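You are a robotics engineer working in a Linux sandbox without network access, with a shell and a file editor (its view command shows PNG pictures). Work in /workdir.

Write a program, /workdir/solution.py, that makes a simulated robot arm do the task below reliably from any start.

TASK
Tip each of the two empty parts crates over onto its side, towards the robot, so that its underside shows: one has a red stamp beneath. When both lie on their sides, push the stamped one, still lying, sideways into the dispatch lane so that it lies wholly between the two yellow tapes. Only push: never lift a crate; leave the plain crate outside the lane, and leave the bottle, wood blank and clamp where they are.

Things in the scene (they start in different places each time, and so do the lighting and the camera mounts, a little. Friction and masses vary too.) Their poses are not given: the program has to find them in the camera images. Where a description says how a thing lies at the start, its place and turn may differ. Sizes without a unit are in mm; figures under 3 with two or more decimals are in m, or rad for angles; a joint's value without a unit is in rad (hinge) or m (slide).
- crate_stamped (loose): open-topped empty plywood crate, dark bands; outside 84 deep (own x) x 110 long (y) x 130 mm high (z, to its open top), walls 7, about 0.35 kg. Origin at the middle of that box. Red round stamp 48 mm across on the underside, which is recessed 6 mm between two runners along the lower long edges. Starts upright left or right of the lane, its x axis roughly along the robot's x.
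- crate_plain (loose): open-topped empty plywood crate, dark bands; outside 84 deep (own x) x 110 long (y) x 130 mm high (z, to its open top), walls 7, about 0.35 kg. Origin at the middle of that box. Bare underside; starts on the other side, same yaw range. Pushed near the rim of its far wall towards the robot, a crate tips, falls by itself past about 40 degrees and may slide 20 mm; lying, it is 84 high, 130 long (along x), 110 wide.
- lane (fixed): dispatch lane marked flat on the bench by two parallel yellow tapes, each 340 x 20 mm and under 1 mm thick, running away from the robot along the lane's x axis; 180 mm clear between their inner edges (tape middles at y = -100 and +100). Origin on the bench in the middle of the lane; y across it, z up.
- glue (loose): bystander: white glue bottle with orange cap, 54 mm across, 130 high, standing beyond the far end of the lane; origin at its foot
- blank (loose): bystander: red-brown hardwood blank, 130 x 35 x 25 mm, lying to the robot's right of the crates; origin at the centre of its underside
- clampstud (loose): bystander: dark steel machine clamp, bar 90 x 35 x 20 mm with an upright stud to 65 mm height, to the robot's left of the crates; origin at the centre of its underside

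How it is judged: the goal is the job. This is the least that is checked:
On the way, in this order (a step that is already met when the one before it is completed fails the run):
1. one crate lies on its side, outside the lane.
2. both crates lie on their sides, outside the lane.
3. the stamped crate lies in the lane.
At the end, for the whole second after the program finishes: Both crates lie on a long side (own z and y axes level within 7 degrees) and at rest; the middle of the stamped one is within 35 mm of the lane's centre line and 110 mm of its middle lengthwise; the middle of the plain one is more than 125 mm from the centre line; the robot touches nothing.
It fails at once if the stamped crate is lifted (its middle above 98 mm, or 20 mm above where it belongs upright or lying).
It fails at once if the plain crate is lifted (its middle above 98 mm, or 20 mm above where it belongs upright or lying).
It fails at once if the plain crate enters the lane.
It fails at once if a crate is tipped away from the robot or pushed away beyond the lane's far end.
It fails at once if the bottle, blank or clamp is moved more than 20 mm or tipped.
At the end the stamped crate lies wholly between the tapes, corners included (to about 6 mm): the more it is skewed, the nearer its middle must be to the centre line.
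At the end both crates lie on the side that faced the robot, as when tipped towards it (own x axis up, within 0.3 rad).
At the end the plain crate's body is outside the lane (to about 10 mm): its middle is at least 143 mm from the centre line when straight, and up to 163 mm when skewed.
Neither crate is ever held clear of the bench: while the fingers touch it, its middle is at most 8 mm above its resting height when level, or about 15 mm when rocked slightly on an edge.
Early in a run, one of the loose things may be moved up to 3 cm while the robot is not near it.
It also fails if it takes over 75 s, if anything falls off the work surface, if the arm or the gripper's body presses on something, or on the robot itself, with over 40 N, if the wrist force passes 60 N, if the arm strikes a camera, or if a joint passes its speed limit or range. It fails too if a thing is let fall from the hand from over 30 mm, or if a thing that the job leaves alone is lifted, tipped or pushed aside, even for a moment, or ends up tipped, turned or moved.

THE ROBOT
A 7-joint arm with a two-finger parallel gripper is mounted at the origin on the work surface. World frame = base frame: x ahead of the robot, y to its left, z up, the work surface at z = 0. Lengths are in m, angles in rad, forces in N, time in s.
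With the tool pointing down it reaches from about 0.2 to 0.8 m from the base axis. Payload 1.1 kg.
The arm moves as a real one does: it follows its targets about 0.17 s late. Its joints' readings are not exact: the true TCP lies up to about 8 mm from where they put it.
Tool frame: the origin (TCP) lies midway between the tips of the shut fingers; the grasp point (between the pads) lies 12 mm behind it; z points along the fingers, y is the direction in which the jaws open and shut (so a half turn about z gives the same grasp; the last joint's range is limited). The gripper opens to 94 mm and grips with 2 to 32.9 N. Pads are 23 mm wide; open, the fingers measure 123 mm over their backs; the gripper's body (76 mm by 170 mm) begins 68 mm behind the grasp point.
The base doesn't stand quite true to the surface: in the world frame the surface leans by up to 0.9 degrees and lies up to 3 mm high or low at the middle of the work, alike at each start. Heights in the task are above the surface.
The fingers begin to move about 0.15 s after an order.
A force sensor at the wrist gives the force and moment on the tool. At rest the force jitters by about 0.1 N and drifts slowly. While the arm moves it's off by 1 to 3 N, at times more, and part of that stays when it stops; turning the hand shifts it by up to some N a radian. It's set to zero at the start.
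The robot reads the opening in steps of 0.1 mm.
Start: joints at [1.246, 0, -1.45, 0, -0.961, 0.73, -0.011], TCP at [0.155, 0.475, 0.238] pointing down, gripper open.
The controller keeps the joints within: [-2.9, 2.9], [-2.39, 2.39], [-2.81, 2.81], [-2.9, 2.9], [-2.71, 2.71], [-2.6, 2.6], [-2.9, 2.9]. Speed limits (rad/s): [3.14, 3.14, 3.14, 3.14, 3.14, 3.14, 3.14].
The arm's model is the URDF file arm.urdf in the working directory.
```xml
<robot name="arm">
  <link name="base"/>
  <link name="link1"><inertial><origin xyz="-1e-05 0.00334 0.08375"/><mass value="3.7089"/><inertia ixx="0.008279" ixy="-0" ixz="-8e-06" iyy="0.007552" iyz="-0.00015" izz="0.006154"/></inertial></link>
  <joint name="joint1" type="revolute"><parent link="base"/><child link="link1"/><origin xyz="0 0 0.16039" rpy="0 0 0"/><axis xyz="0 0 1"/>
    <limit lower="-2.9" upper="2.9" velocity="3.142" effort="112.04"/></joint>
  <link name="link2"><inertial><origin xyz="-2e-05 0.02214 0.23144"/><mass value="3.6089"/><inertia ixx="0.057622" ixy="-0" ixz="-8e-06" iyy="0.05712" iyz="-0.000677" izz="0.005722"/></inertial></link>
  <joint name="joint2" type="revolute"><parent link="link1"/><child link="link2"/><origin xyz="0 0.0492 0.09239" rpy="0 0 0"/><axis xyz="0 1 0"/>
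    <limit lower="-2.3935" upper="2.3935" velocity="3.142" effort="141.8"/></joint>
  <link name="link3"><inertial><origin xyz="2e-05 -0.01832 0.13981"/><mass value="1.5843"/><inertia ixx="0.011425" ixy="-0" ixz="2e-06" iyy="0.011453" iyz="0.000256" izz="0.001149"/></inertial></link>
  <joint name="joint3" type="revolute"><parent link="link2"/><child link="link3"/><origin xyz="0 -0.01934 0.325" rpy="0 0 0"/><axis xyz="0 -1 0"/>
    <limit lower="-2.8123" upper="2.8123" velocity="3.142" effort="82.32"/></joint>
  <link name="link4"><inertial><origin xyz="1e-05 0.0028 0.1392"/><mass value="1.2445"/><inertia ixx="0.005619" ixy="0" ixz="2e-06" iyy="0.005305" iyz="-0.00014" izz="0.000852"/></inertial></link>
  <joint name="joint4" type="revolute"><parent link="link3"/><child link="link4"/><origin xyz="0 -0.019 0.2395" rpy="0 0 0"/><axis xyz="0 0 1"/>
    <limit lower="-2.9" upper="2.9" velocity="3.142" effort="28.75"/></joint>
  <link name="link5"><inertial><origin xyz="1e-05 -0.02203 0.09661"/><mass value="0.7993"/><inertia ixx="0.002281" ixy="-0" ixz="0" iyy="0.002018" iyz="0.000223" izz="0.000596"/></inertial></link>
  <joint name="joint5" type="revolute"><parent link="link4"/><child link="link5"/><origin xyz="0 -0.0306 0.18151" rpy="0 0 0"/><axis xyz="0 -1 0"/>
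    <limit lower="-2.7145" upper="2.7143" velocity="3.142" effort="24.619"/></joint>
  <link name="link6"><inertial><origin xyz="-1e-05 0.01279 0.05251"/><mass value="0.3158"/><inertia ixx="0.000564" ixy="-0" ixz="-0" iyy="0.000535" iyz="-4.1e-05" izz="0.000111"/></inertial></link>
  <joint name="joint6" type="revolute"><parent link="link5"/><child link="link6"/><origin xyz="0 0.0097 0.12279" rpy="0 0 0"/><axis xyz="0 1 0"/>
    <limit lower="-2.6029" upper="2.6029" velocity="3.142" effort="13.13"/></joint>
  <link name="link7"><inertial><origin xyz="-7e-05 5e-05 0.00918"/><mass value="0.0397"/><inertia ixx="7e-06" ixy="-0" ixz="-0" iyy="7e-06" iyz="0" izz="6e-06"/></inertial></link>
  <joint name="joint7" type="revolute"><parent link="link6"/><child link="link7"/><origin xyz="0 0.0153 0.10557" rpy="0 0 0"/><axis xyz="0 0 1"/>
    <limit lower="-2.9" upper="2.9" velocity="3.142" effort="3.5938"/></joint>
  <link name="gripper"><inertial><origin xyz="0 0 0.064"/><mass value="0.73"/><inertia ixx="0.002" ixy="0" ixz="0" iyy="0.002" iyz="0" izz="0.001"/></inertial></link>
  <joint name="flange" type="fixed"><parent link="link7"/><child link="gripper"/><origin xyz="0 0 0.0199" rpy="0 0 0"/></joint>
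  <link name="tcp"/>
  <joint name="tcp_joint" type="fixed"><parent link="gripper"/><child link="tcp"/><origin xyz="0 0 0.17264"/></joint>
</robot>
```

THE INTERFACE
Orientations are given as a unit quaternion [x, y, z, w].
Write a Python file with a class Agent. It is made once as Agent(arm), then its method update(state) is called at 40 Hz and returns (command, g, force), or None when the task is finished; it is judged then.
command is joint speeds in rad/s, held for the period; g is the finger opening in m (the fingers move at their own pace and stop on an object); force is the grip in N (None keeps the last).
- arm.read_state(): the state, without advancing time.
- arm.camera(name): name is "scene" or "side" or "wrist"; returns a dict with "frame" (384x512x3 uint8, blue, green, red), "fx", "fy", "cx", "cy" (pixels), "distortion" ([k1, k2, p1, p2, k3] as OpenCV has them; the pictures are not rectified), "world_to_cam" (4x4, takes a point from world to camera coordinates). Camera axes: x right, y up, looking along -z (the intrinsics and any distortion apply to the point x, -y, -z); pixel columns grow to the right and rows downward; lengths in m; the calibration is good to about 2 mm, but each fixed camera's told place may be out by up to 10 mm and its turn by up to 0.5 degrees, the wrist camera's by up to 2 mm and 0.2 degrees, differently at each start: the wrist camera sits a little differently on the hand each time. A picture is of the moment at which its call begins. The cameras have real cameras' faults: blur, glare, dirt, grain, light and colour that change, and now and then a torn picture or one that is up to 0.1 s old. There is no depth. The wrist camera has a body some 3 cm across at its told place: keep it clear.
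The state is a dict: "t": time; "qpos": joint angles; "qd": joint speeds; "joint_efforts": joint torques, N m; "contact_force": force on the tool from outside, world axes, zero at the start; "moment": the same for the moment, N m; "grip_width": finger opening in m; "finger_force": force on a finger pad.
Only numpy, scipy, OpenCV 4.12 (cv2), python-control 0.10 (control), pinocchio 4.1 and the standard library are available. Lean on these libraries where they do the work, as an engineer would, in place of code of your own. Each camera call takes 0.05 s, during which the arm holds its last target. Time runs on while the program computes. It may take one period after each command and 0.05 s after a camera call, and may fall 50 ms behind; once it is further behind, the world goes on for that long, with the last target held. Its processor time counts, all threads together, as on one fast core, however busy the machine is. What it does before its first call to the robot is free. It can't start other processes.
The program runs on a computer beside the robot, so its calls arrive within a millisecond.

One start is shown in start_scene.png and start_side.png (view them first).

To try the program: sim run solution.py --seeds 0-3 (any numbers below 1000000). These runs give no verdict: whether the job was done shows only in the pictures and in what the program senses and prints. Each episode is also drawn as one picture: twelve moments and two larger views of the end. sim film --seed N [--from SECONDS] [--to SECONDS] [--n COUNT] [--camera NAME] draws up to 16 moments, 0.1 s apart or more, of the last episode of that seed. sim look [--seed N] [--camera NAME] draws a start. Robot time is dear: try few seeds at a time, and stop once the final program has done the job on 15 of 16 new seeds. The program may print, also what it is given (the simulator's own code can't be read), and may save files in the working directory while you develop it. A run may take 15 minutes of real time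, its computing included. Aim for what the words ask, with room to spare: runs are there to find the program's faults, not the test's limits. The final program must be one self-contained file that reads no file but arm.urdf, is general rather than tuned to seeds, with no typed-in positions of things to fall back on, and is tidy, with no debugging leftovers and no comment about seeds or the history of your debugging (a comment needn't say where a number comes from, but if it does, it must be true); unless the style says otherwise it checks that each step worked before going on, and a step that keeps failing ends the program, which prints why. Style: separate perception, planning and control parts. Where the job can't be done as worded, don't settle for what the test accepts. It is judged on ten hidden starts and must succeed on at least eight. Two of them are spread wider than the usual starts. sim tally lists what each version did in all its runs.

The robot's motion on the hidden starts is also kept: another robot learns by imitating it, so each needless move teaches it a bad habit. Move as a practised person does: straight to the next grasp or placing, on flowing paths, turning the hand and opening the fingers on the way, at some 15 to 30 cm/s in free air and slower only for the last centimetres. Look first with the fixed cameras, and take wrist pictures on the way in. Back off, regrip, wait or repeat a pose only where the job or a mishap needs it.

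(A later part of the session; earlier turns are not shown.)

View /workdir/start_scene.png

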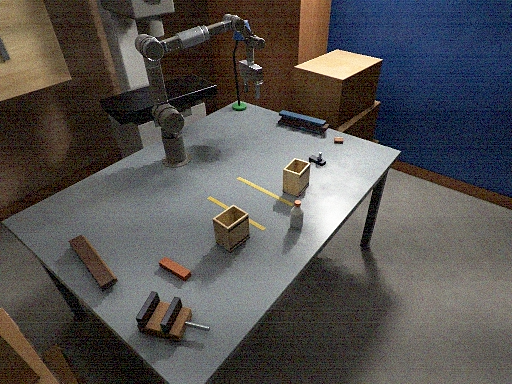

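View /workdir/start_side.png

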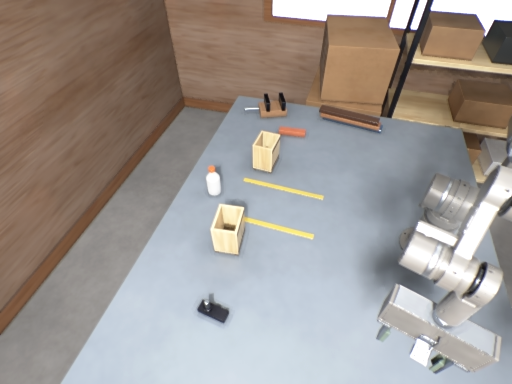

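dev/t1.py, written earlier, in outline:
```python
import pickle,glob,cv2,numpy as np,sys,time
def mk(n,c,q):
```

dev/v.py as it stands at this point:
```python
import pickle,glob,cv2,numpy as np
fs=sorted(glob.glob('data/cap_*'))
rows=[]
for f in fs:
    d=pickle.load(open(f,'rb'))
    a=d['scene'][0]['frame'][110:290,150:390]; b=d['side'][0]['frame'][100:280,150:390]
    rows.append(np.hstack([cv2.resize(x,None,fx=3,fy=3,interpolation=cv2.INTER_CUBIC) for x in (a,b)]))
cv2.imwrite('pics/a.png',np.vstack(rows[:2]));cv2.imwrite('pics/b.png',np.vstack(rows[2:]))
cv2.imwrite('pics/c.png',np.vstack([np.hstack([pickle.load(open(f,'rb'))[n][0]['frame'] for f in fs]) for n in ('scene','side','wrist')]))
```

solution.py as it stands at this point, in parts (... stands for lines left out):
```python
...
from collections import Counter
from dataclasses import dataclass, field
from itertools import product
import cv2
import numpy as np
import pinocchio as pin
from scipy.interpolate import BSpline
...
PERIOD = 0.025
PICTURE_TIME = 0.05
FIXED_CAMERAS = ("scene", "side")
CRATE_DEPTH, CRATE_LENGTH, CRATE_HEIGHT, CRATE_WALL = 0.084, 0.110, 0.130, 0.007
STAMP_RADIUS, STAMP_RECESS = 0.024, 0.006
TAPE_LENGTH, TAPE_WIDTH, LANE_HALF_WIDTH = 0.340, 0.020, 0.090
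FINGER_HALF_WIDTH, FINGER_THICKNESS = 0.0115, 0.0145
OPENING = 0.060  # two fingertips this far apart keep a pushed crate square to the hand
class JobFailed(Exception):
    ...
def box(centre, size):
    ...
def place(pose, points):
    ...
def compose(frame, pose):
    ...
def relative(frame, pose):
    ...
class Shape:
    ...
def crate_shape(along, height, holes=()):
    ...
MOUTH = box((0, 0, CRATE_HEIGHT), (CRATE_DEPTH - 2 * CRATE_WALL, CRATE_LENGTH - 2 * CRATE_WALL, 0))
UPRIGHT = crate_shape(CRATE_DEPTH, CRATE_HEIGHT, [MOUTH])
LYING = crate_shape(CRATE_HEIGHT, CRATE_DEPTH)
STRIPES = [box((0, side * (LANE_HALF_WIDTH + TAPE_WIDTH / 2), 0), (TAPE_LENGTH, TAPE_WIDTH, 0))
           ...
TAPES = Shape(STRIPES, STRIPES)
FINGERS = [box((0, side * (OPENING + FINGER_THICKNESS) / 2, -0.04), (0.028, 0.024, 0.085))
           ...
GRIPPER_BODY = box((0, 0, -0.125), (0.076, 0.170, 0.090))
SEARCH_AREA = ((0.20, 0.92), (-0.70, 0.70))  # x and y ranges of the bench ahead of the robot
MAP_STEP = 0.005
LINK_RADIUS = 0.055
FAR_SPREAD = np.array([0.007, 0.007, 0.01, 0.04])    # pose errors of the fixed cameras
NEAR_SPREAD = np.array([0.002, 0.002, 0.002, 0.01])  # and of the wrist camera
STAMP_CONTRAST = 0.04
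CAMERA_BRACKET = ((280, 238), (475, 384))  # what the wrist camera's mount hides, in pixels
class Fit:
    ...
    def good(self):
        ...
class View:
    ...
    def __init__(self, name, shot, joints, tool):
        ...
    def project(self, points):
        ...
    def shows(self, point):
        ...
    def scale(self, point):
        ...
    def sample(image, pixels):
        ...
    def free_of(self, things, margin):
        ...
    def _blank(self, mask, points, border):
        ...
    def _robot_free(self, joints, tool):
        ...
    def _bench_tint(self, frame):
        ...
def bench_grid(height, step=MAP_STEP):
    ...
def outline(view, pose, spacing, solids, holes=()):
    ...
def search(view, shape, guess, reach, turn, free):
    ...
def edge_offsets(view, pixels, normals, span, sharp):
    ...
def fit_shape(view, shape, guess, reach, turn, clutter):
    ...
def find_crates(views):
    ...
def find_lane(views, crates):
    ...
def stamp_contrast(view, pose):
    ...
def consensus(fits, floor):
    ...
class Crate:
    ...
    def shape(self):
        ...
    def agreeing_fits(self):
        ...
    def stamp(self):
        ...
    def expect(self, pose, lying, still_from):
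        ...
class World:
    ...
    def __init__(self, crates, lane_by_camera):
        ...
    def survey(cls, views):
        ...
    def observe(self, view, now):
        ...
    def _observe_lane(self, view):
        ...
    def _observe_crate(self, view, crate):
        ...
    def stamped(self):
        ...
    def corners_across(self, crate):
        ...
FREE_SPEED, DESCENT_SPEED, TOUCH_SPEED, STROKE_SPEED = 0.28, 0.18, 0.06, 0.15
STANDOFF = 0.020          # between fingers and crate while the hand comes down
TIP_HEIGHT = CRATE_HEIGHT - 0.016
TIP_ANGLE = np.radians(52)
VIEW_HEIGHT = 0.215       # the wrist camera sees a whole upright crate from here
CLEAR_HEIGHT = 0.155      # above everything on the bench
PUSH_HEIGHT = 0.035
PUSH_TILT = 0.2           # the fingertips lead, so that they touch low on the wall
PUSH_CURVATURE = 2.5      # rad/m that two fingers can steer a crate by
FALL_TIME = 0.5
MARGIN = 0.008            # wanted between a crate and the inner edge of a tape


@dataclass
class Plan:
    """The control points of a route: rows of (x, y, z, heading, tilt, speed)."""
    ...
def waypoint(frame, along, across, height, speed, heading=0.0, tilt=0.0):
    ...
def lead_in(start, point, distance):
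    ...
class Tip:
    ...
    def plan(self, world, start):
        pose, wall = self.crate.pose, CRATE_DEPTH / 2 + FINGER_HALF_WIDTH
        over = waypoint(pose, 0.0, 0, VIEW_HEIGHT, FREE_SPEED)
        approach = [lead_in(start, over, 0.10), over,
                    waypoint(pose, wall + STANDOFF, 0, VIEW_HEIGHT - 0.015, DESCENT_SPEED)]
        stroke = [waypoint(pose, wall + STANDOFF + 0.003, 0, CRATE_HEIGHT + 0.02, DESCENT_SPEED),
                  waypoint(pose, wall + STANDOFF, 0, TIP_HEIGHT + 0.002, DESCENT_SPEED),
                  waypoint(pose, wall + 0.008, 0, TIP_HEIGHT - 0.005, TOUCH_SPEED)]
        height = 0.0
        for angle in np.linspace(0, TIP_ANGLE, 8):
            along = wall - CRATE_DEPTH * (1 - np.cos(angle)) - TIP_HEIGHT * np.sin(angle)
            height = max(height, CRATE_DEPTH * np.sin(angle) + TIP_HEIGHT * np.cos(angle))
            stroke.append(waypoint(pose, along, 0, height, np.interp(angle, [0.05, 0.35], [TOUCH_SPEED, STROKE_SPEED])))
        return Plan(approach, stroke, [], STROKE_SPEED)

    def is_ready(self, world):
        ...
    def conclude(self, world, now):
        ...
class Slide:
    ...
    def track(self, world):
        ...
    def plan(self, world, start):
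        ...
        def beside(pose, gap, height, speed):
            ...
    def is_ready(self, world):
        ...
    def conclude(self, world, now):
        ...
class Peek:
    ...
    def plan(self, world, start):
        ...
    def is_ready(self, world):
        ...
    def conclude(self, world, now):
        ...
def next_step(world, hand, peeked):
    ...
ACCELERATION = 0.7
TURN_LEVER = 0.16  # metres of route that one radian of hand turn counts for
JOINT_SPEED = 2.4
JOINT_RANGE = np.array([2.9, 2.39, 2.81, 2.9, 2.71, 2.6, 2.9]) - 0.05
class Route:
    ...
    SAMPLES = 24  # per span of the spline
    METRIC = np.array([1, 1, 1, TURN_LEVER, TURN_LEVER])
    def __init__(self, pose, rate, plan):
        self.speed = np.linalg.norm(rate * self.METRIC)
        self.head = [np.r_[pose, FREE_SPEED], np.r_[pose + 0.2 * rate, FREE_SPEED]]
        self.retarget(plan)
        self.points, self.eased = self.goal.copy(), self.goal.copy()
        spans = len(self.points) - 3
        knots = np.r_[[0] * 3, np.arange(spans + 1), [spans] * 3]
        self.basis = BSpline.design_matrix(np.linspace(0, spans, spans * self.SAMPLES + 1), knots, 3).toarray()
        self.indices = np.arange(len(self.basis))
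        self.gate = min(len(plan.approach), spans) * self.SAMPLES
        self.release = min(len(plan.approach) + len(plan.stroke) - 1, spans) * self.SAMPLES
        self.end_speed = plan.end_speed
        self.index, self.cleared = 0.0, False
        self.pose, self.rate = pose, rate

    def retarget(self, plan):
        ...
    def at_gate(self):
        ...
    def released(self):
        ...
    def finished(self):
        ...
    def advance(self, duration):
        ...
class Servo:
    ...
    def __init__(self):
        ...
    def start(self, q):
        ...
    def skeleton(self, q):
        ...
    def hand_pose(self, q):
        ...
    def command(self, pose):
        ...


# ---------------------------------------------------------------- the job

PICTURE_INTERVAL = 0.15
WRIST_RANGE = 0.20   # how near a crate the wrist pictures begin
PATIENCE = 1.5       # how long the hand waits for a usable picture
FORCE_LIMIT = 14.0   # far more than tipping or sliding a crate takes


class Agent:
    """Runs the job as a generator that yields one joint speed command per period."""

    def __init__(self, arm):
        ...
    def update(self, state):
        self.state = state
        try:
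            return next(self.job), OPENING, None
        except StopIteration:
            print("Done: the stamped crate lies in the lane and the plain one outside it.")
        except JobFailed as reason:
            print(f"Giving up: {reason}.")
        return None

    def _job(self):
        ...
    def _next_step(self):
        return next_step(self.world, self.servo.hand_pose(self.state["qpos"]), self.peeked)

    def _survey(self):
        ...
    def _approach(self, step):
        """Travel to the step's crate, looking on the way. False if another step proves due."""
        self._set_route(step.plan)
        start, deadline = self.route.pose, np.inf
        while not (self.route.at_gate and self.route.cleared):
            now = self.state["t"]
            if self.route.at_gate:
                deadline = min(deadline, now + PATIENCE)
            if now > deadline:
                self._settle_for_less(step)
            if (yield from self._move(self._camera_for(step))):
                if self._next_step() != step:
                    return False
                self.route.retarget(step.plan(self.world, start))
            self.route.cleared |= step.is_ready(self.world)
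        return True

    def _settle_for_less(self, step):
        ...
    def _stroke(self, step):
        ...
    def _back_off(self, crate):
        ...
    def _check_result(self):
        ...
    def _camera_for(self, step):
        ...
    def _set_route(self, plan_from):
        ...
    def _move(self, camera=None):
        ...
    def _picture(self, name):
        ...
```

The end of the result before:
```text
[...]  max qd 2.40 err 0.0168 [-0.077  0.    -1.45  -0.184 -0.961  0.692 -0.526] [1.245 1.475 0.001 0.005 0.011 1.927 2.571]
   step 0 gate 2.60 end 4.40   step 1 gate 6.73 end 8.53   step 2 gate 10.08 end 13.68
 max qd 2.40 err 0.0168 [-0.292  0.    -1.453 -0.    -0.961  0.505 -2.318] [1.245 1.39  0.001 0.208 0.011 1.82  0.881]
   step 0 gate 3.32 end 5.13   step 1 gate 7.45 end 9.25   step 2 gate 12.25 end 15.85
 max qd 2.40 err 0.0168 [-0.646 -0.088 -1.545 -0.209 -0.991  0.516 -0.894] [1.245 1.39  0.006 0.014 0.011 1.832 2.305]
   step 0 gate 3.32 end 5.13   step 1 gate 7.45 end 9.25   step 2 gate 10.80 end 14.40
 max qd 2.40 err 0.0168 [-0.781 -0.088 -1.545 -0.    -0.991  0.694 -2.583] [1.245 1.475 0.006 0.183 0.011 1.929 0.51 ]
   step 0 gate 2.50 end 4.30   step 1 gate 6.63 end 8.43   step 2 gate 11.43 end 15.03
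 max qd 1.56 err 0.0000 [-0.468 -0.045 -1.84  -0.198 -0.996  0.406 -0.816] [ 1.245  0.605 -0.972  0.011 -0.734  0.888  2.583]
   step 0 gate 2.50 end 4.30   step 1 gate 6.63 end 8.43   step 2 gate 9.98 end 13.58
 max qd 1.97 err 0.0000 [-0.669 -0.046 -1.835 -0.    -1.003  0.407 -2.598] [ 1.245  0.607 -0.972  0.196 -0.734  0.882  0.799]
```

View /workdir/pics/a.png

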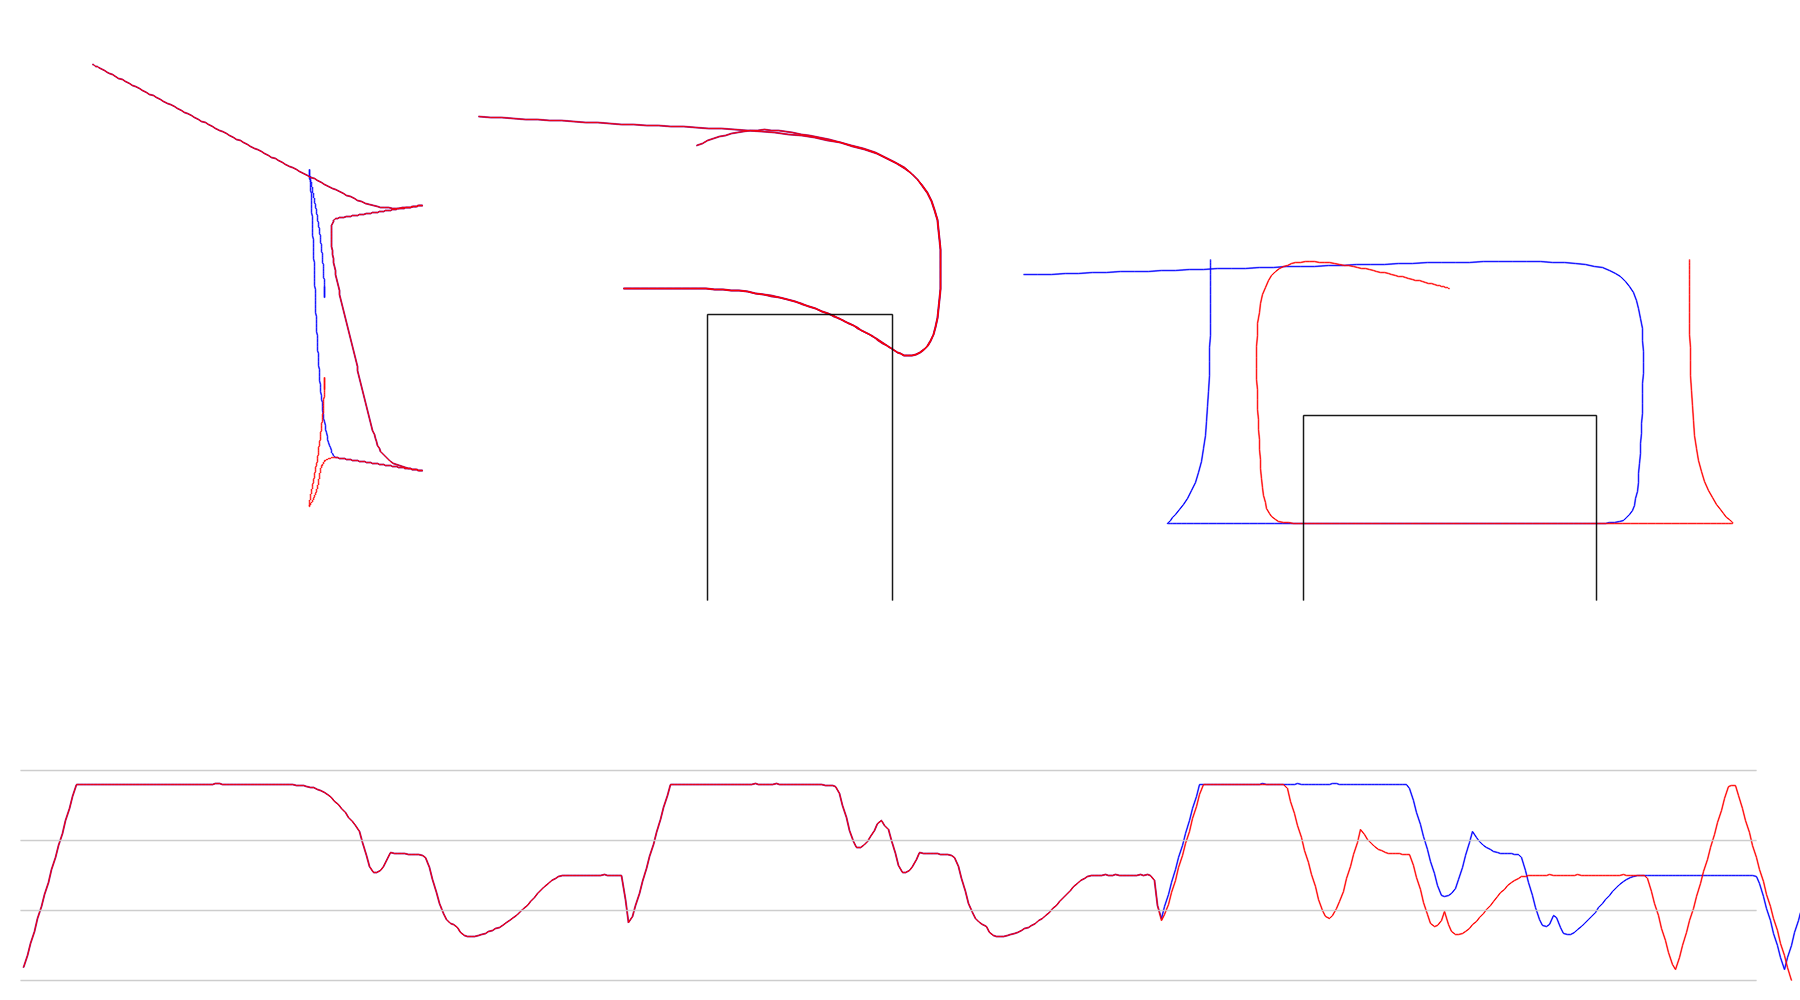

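```bash
cd /workdir; python3 - <<'E'
s=open('solution.py').read()
def rep(a,b):
    global s
    assert s.count(a)==1,a
    s=s.replace(a,b)
rep("pose + 0.2 * rate","pose + 0.3 * rate")
rep('''        return Plan(approach, stroke, [], STROKE_SPEED)
''','''        for point in approach + stroke:  # at the edge of its reach the hand leans outwards
            point[4] = np.clip((np.linalg.norm(stroke[0][:2]) - UPRIGHT_REACH) / 0.25, 0, 0.45)
        return Plan(approach, stroke, [], STROKE_SPEED)
''')
rep("FALL_TIME = 0.5","UPRIGHT_REACH = 0.79      # with the hand pointing straight down\nFALL_TIME = 0.5")
rep('''            if (yield from self._move(self._camera_for(step))):
''','''            if (yield from self._move(self._camera_for(step))):
                if self.peeked is None and isinstance(step, Slide) and self.pictures_since_push > 3:
                    self.peeked = []
''')
rep('''        try:
            return next''','''        try:
            if state["t"] > TIME_LIMIT:
                raise JobFailed("out of time")
            return next''')
rep("FORCE_LIMIT = 14.0","TIME_LIMIT = 70.0\nFORCE_LIMIT = 14.0")
open('solution.py','w').write(s)
E
cat > dev/logrun.py <<'E'
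import sys,pickle,time,os; sys.path.insert(0,'/workdir')
import numpy as np, solution as S
np.set_printoptions(precision=3,suppress=True,linewidth=200)
class Spy:
    def __init__(s,arm,a): s.arm=arm;s.a=a
    def read_state(s): return s.arm.read_state()
    def camera(s,n):
        c=s.arm.camera(n); w=s.a.world
        s.a.pics.append(dict(name=n,shot=c,st=s.a.state,lane=None if w is None else w.lane.copy(),lanes=None if w is None else dict(w.lane_by_camera),crates=None if w is None else [(k.pose.copy(),k.lying,k.confirmed,k.still_from) for k in w.crates])); return c
class Agent(S.Agent):
    def __init__(s,arm):
        s.pics=[];s.log=[];s.ev=[];super().__init__(Spy(arm,s))
    def _stroke(s,step):
        c=step.crate;s.ev.append((s.state['t'],type(step).__name__,c.pose.copy()))
        print('%.2f %s pose'%(s.state['t'],type(step).__name__),c.pose,'in lane',S.relative(s.world.lane,c.pose),'fits',len(c.near_fits),c.agreeing_fits)
        yield from super()._stroke(step)
    def update(s,st):
        r=super().update(st)
        s.log.append((st,None if s.route is None else (s.route.pose,s.route.speed),None if r is None else r[0]))
        if r is None:
            w=s.world
            if w:
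                print('lane',w.lane,len(w.lane_fits),'pics',len(s.pics))
                for c in w.crates: print('  end',S.relative(w.lane,c.pose),c.lying,'stamp',np.array(c.stamp_readings))
            fn='/workdir/data/run_%d_%03d.pkl'%(time.time()%1e6,s.pics[0]['shot']['frame'].sum()%1000);print(fn)
            pickle.dump((s.log,s.pics,s.ev),open(fn,'wb'))
        return r
E
python3 dev/kin.py | grep max; sim run dev/logrun.py --seeds 2
```

```text
 max qd 1.38 err 0.0000 [-0.318 -0.018 -1.602 -0.198 -0.966  0.506 -0.168] [ 1.245  0.76  -0.714  0.001 -0.663  1.017  2.085]
 max qd 2.01 err 0.0000 [-0.601 -0.018 -1.573 -0.    -0.966  0.49  -2.053] [ 1.245  0.76  -0.714  0.201 -0.663  1.017  0.231]
 max qd 2.40 err 0.0071 [-0.091  0.    -1.453 -0.276 -0.961  0.623 -0.54 ] [1.245 1.476 0.001 0.023 0.006 1.928 2.571]
 max qd 1.93 err 0.0000 [-0.292  0.    -1.453 -0.276 -0.961  0.499 -2.318] [ 1.245  0.988 -0.435  0.208 -0.483  1.118  1.044]
 max qd 1.64 err 0.0000 [-0.78  -0.1   -1.557 -0.232 -0.989  0.455 -1.054] [ 1.245  0.99  -0.422  0.278 -0.501  1.133  2.304]
 max qd 2.40 err 0.0080 [-0.829 -0.1   -1.557 -0.03  -0.989  0.617 -2.583] [1.245 1.476 0.014 0.293 0.002 1.935 0.525]
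 max qd 1.57 err 0.0000 [-0.471 -0.045 -1.84  -0.198 -0.995  0.407 -0.816] [ 1.245  0.604 -0.972  0.011 -0.734  0.889  2.583]
 max qd 1.97 err 0.0000 [-0.669 -0.046 -1.835 -0.    -1.003  0.407 -2.598] [ 1.245  0.607 -0.972  0.196 -0.734  0.882  0.801]
seed 2: ran (14.56 s, 0.16 s of it while the program computed)
  peaks (forces smoothed over 0.04 s; joint_speed as a share of its limit): {'wrist_N': 3.42, 'joint_speed': 0.58}
  printed:
    2.85 Tip pose [ 0.673  0.225 -0.007 -0.191] in lane [ 0.112  0.219 -0.006 -0.139] fits 3 3
    6.75 Tip pose [ 0.64  -0.196 -0.003 -0.23 ] in lane [ 0.098 -0.203  0.003 -0.181] fits 3 3
    10.15 Slide pose [ 0.531 -0.173 -0.016 -0.228] in lane [-0.012 -0.185 -0.009 -0.181] fits 3 2
    Done: the stamped crate lies in the lane and the plain one outside it.
    lane [ 0.552  0.011 -0.007 -0.048] 21 pics 28
      end [ 0.004 -0.004 -0.008  0.001] True stamp [0.143 0.113]
      end [ 0.001  0.236 -0.    -0.16 ] True stamp [ 0.004  0.002 -0.003 -0.003]
    /workdir/data/run_215609_732.pkl
seed 2 drawn, picture: /workdir/pics/film_6_2.png
1 run
```

View /workdir/pics/film_6_2.png

```bash
cd /workdir; sim film --seed 2 --from 3.2 --to 5.3 --n 16 --camera side
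cat > dev/rv.py <<'E'
import sys; sys.path.insert(0,'dev'); from t1 import *
def review(fn,out='pics/a.png',only=None):
    log,pics,ev=pickle.load(open(fn,'rb'));ims=[]
    for p in pics[2:]:
        if only and p['name'] not in only: continue
        v=mk(p['name'],p['shot'],p['st']['qpos']);th=[];txt='%.2f %s'%(p['st']['t'],p['name'])
        if p['lane'] is None: continue
        lane=p['lanes'].get(p['name'],p['lane'])
        for pose,ly,cf,sf in p['crates']:
            sh=LYING if ly else UPRIGHT
            if v.on_hand and not v.shows(pose[:3]+sh.top[0].mean(0)): continue
            f=fit_shape(v,sh,compose(lane,relative(p['lane'],pose)),.05,.2,[(TAPES,lane)]);th.append((sh,f.pose))
            txt+=' | %s %s seen %.2f sup %.2f %s'%('LY' if ly else 'UP',f.pose,f.seen,f.support,'' if f.good else 'BAD')
        if v.on_hand:
            f=fit_shape(v,TAPES,lane,.025,0,[(LYING if c[1] else UPRIGHT,c[0]) for c in p['crates']]);th.append((TAPES,f.pose));txt+=' | lane %s %.2f %.2f'%(f.pose,f.seen,f.support)
        print(txt)
        im=draw(v,th) if v.on_hand else draw(v,th,2)[200:584,300:812].copy()
        cv2.putText(im,txt[:11],(5,20),0,.7,(0,0,255),2);ims.append(cv2.resize(im,(400,300),interpolation=cv2.INTER_AREA))
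    while len(ims)%5: ims.append(ims[0]*0)
    cv2.imwrite(out,np.vstack([np.hstack(ims[i:i+5]) for i in range(0,len(ims),5)]))
if __name__=='__main__': review(glob.glob('data/run_*%s*'%sys.argv[1])[-1],only=sys.argv[2:])
E
python3 dev/rv.py 215609
```

View /workdir/pics/a.png

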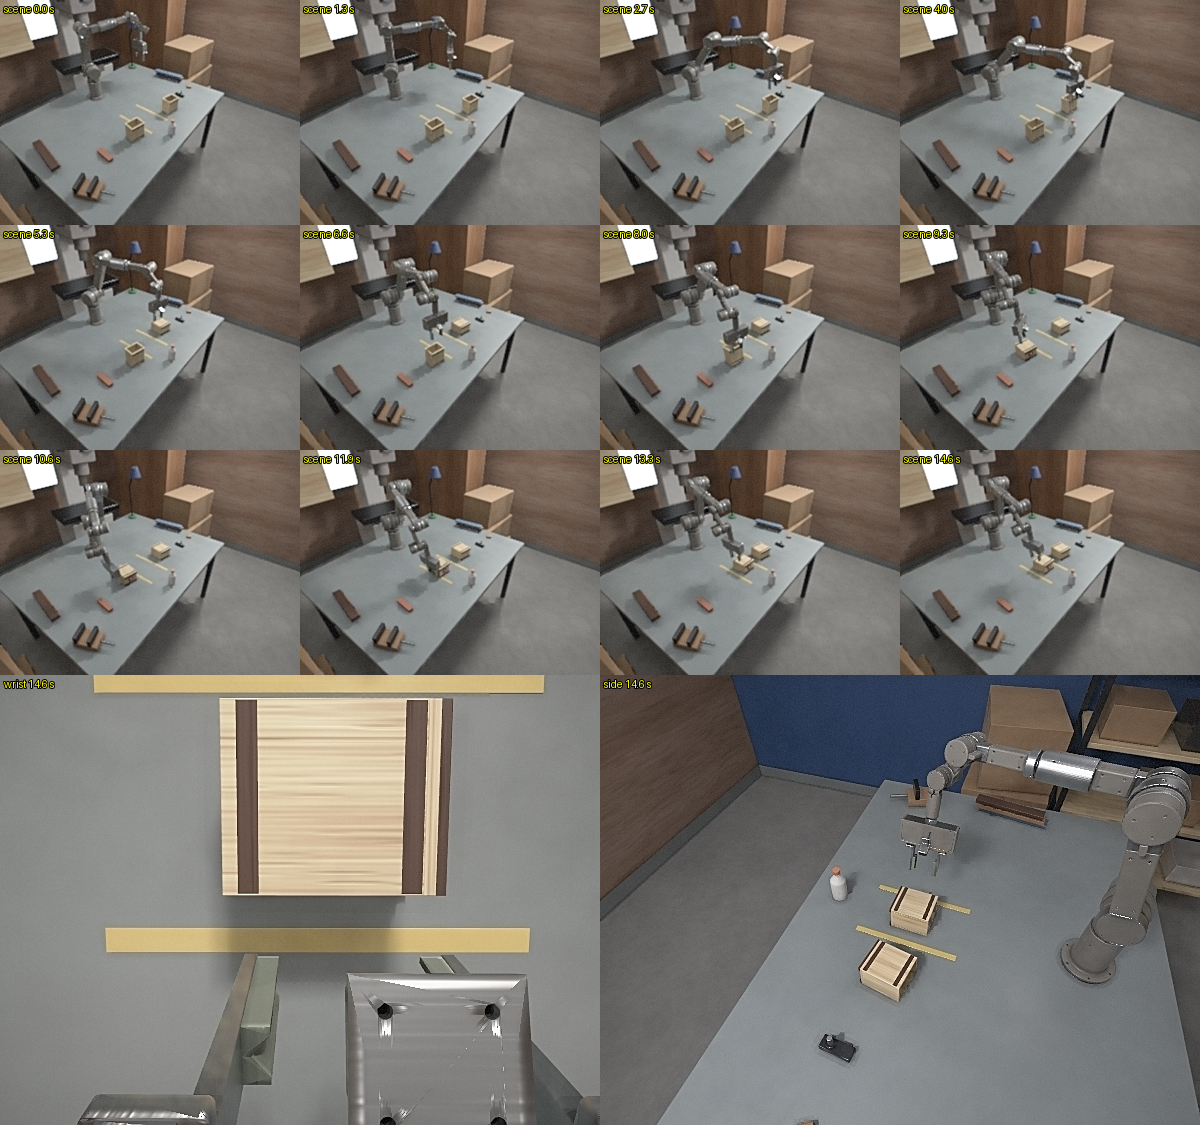

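```text
picture: /workdir/pics/part_0_2.png
2.00 wrist | lane [ 0.5326  0.012  -0.0003 -0.0534] 0.26 1.00
2.15 wrist | lane [ 0.5765  0.0095 -0.001  -0.0526] 0.29 0.92
2.30 wrist | UP [ 0.6691  0.2278 -0.0039 -0.0995] seen 0.55 sup 0.23 BAD | lane [ 0.5552  0.0109 -0.0011 -0.0532] 0.26 1.00
2.45 wrist | UP [ 0.6727  0.2248 -0.004  -0.1876] seen 0.86 sup 0.75  | lane [ 0.5498  0.0114 -0.0014 -0.0524] 0.29 0.83
2.60 wrist | UP [ 0.6734  0.2251 -0.0069 -0.1916] seen 0.94 sup 0.69  | lane [ 0.5504  0.012  -0.0008 -0.0514] 0.20 1.00
2.75 wrist | UP [ 0.6735  0.2255 -0.0076 -0.1925] seen 0.64 sup 0.63  | lane [ 0.551   0.0122 -0.0006 -0.0507] 0.18 1.00
5.15 scene | UP [ 0.6333 -0.1829  0.0009 -0.2191] seen 0.81 sup 0.90  | LY [ 0.5459  0.2697 -0.0061 -0.1565] seen 0.75 sup 1.00 
5.92 wrist | lane [ 0.5516  0.0101 -0.0055 -0.0483] 0.56 1.00
6.08 wrist | lane [ 0.5518  0.0103 -0.006  -0.0482] 0.64 1.00
6.22 wrist | UP [ 0.65   -0.1501 -0.0034 -0.2233] seen 0.85 sup 0.39 BAD | lane [ 0.552   0.0107 -0.0066 -0.0473] 0.69 1.00
6.38 wrist | UP [ 0.6396 -0.197  -0.0034 -0.2291] seen 1.00 sup 0.69  | lane [ 0.5522  0.0113 -0.0072 -0.0479] 0.91 0.96
6.53 wrist | UP [ 0.6402 -0.1963 -0.0038 -0.2297] seen 0.81 sup 0.75  | lane [ 0.5524  0.0117 -0.0074 -0.0472] 0.76 0.95
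6.67 wrist | UP [ 0.6414 -0.1955 -0.003  -0.23  ] seen 0.58 sup 0.66  | lane [ 0.5526  0.012  -0.0075 -0.046 ] 0.58 0.93
9.05 scene | LY [ 0.5237 -0.1595  0.0034 -0.2399] seen 0.66 sup 0.83  | LY [ 0.5523  0.2615 -0.0002 -0.1751] seen 1.00 sup 0.93 
9.20 wrist | LY [ 0.5276 -0.1706 -0.0038 -0.2297] seen 0.50 sup 0.81  | lane [ 0.5518  0.0113 -0.0071 -0.047 ] 0.34 1.00
9.35 wrist | LY [ 0.5126 -0.1482 -0.0037 -0.2304] seen 0.56 sup 0.35 BAD | lane [ 0.552   0.0112 -0.0074 -0.0473] 0.33 1.00
9.50 wrist | LY [ 0.5332 -0.1552 -0.0159 -0.2292] seen 0.56 sup 0.57 BAD | lane [ 0.5521  0.0112 -0.0076 -0.0472] 0.32 1.00
9.65 wrist | LY [ 0.534  -0.1554 -0.0161 -0.2285] seen 0.59 sup 0.61 BAD | lane [ 0.5525  0.0112 -0.0074 -0.0471] 0.30 1.00
9.80 wrist | LY [ 0.535  -0.1556 -0.016  -0.2283] seen 0.72 sup 0.52 BAD | lane [ 0.5527  0.0114 -0.0076 -0.0471] 0.28 1.00
9.95 wrist | LY [ 0.5317 -0.1739 -0.0159 -0.228 ] seen 0.76 sup 0.88  | lane [ 0.5534  0.0114 -0.0068 -0.0467] 0.22 1.00
10.10 wrist | LY [ 0.5324 -0.1731 -0.0155 -0.2276] seen 0.70 sup 0.93  | lane [ 0.5531  0.012  -0.0083 -0.0478] 0.14 1.00
12.55 scene | LY [ 0.5386  0.0339 -0.0085 -0.104 ] seen 0.31 sup 1.00 BAD | LY [ 0.5533  0.2609  0.0001 -0.226 ] seen 1.00 sup 0.92 
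12.70 side | LY [ 0.5696  0.0101 -0.0085 -0.0355] seen 0.66 sup 0.87  | LY [ 0.5792  0.253   0.0001 -0.2014] seen 0.82 sup 0.62 
12.85 wrist | LY [ 0.5562  0.0072 -0.0149 -0.0478] seen 0.73 sup 0.96  | lane [ 0.5531  0.0103 -0.0051 -0.0488] 0.29 1.00
13.00 scene | LY [ 0.5402  0.032  -0.0082 -0.0131] seen 0.39 sup 1.00  | LY [ 0.5526  0.262  -0.0003 -0.2059] seen 1.00 sup 0.94 
13.15 side | LY [ 0.5694  0.0105 -0.0082 -0.0426] seen 0.83 sup 0.93  | LY [ 0.5796  0.2527 -0.0003 -0.2003] seen 0.82 sup 0.65
```

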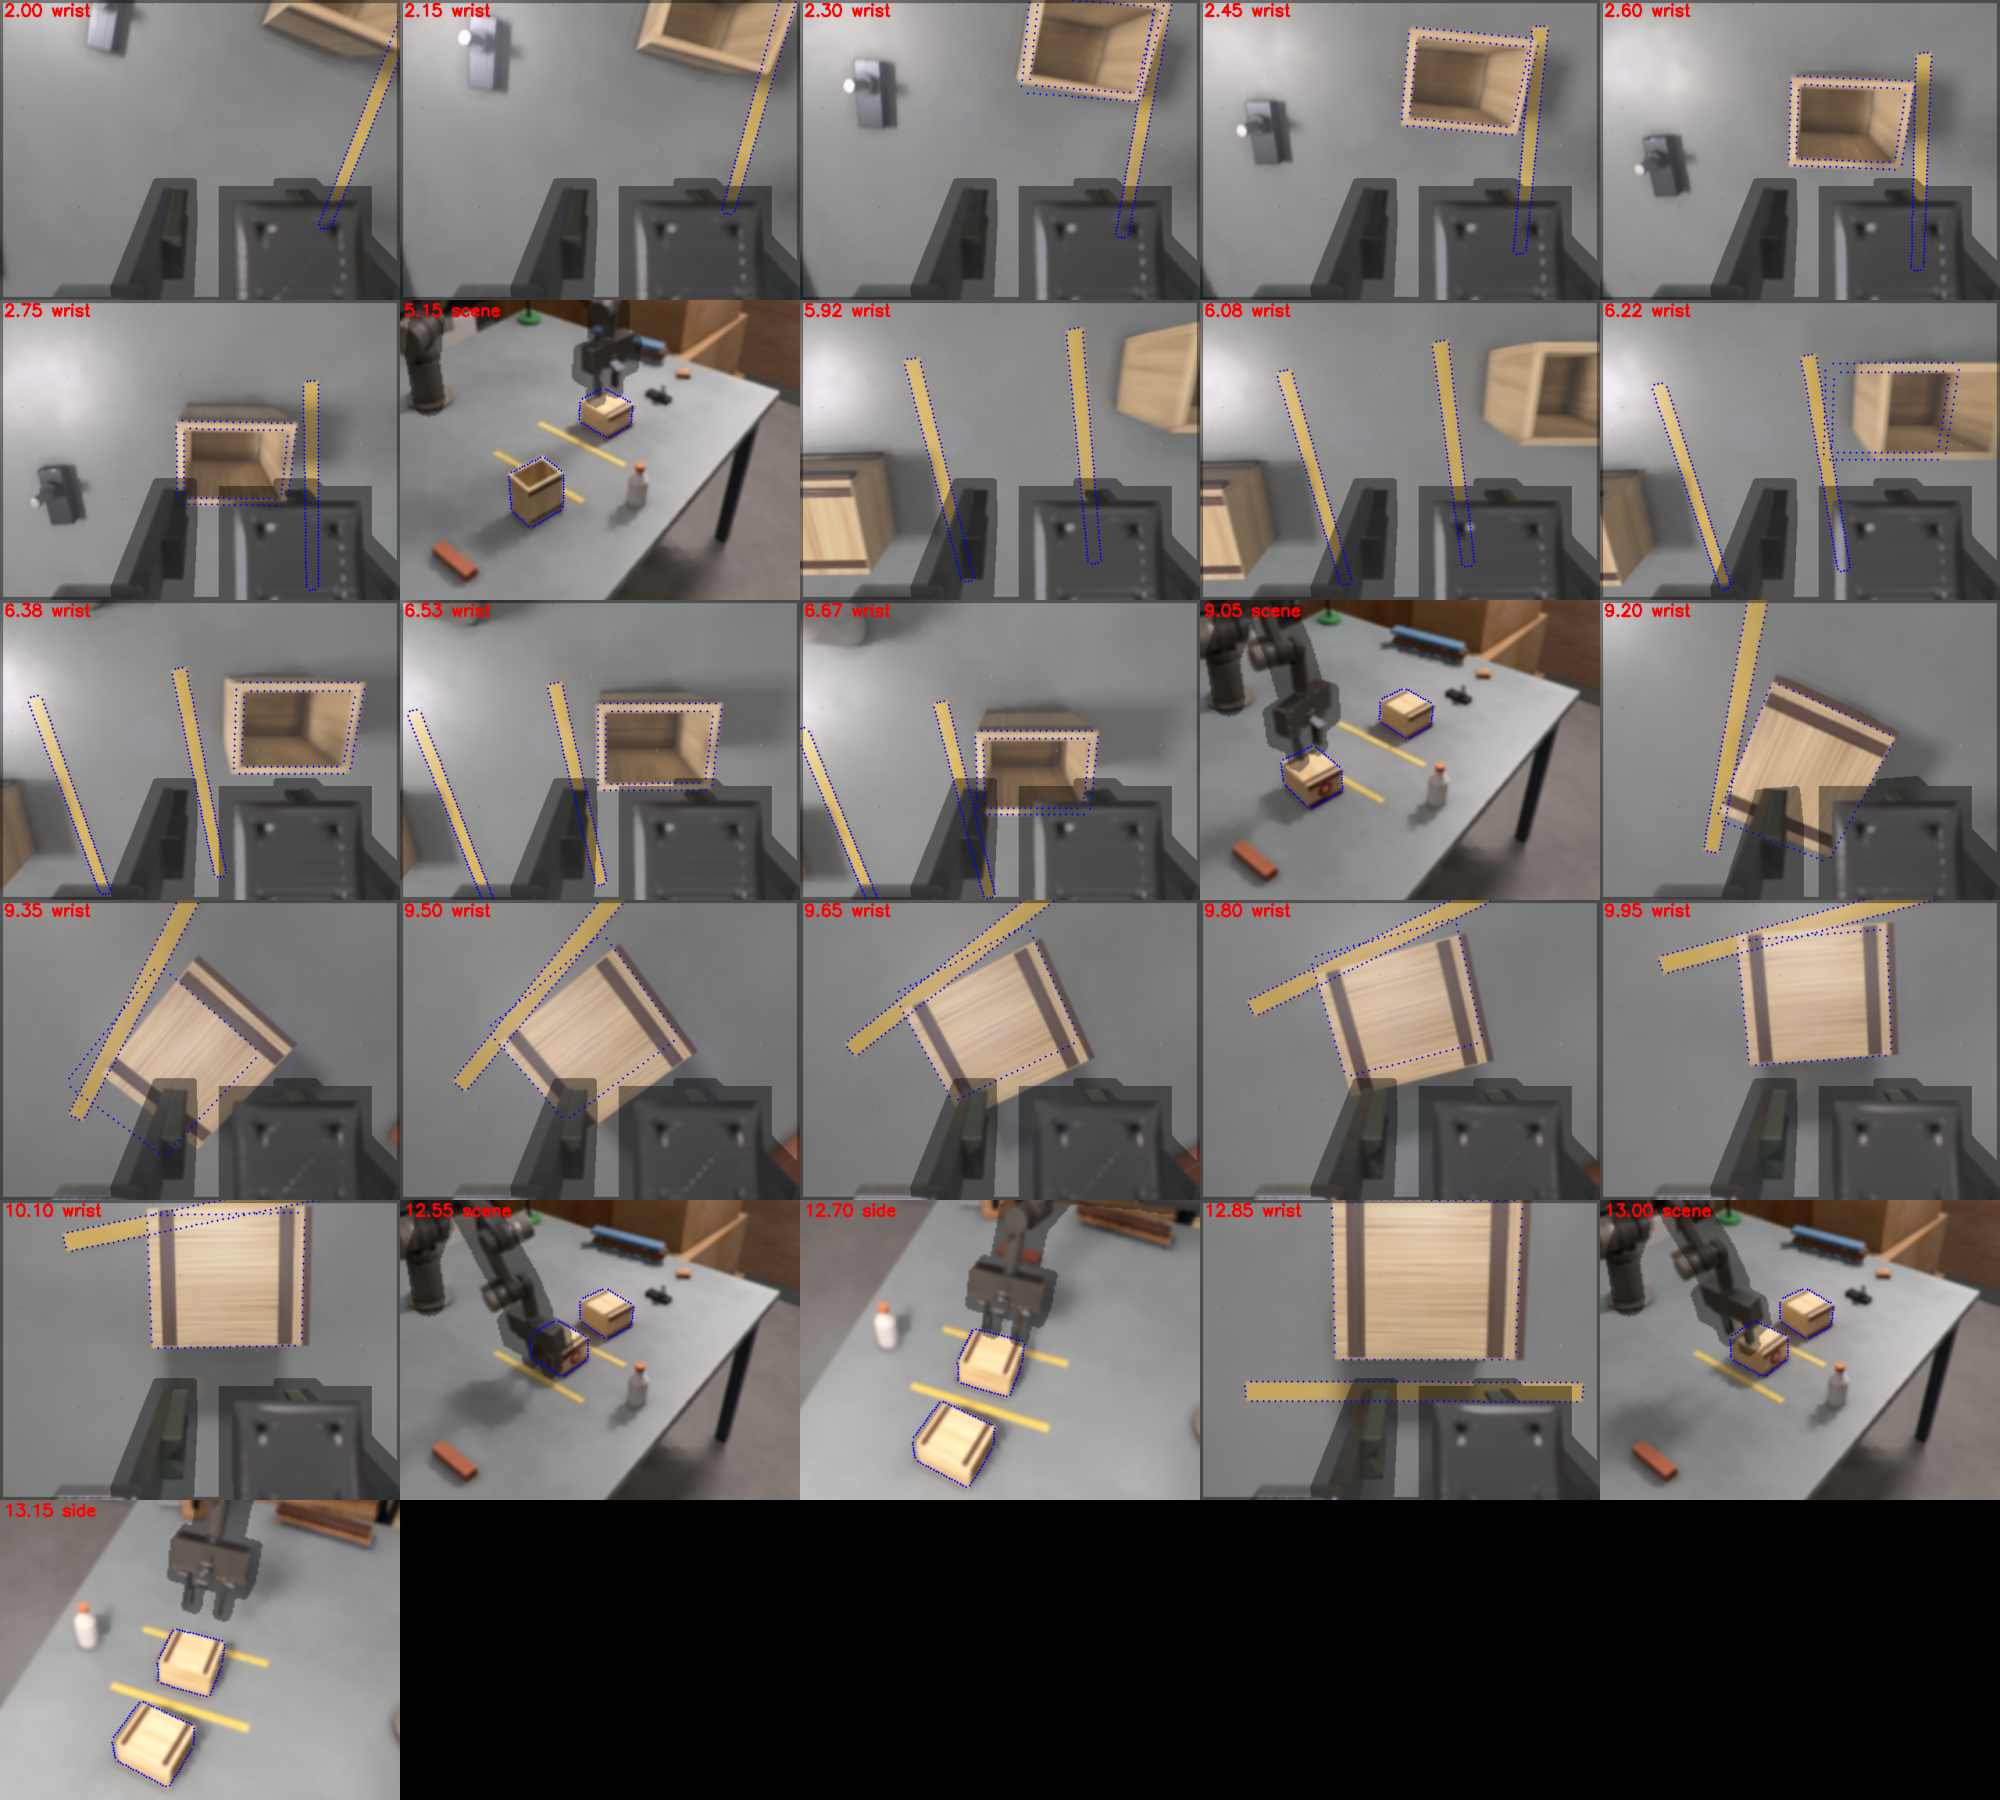

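View /workdir/pics/part_0_2.png

```bash
cd /workdir; cat > dev/tr.py <<'E'
import sys; sys.path.insert(0,'dev'); from t1 import *
def trace(fn,oy,im):
    log,pics,ev=pickle.load(open(fn,'rb'));sv=Servo()
    t=np.array([l[0]['t'] for l in log]);P=np.array([sv.hand_pose(l[0]['qpos']) for l in log]);Fo=np.array([l[0]['contact_force'] for l in log])
    V=np.array([np.linalg.norm(pin.computeFrameJacobian(m,D,l[0]['qpos'],F,pin.LOCAL_WORLD_ALIGNED)[:3]@l[0]['qd']) for l in log])
    def pl(x,y,c): cv2.polylines(im,[np.c_[x,y].astype(int)],False,c,1,cv2.LINE_AA)
    for v in(0,.1,.2,.3): pl([0,1300],[oy-v*800]*2,(200,200,200))
    pl(t*80,oy-V*800,(0,0,0));pl(t*80,oy-np.linalg.norm(Fo,axis=1)*20,(0,0,255))
    for p in pics: cv2.circle(im,(int(p['st']['t']*80),oy+6),2,(255,0,0) if p['name']=='wrist' else (0,150,0),-1)
    for (t0,k,c),col in zip(ev,((255,0,0),(0,150,0),(0,0,255),(0,0,0),(0,0,0))):
        M=np.array([relative(c,p[:4]) for p in P[(t>t0-.3)&(t<t0+2.1)]])
        if k=='Tip': pl(1500+(M[:,0]-.0115)*2000,oy+150-M[:,2]*2000,col)
        else: pl(1800+abs(M[:,1])*1500-100,oy-M[:,2]*1500,col)
    pl(1500+np.array([-.042,-.042,.042,.042])*2000,oy+150-np.array([.07,.13,.13,.07])*2000,(0,0,0));pl(1700+np.array([0,.0665,.0665])*1500,oy-np.array([.084,.084,0])*1500,(0,0,0))
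fs=[glob.glob('data/run_*%s*'%a)[-1] for a in sys.argv[1:]];im=np.full((300*len(fs),1900,3),255,'u1')
for i,f in enumerate(fs): trace(f,285+300*i,im)
cv2.imwrite('pics/b.png',im)
E
python3 dev/tr.py 215609
```

View /workdir/pics/b.png

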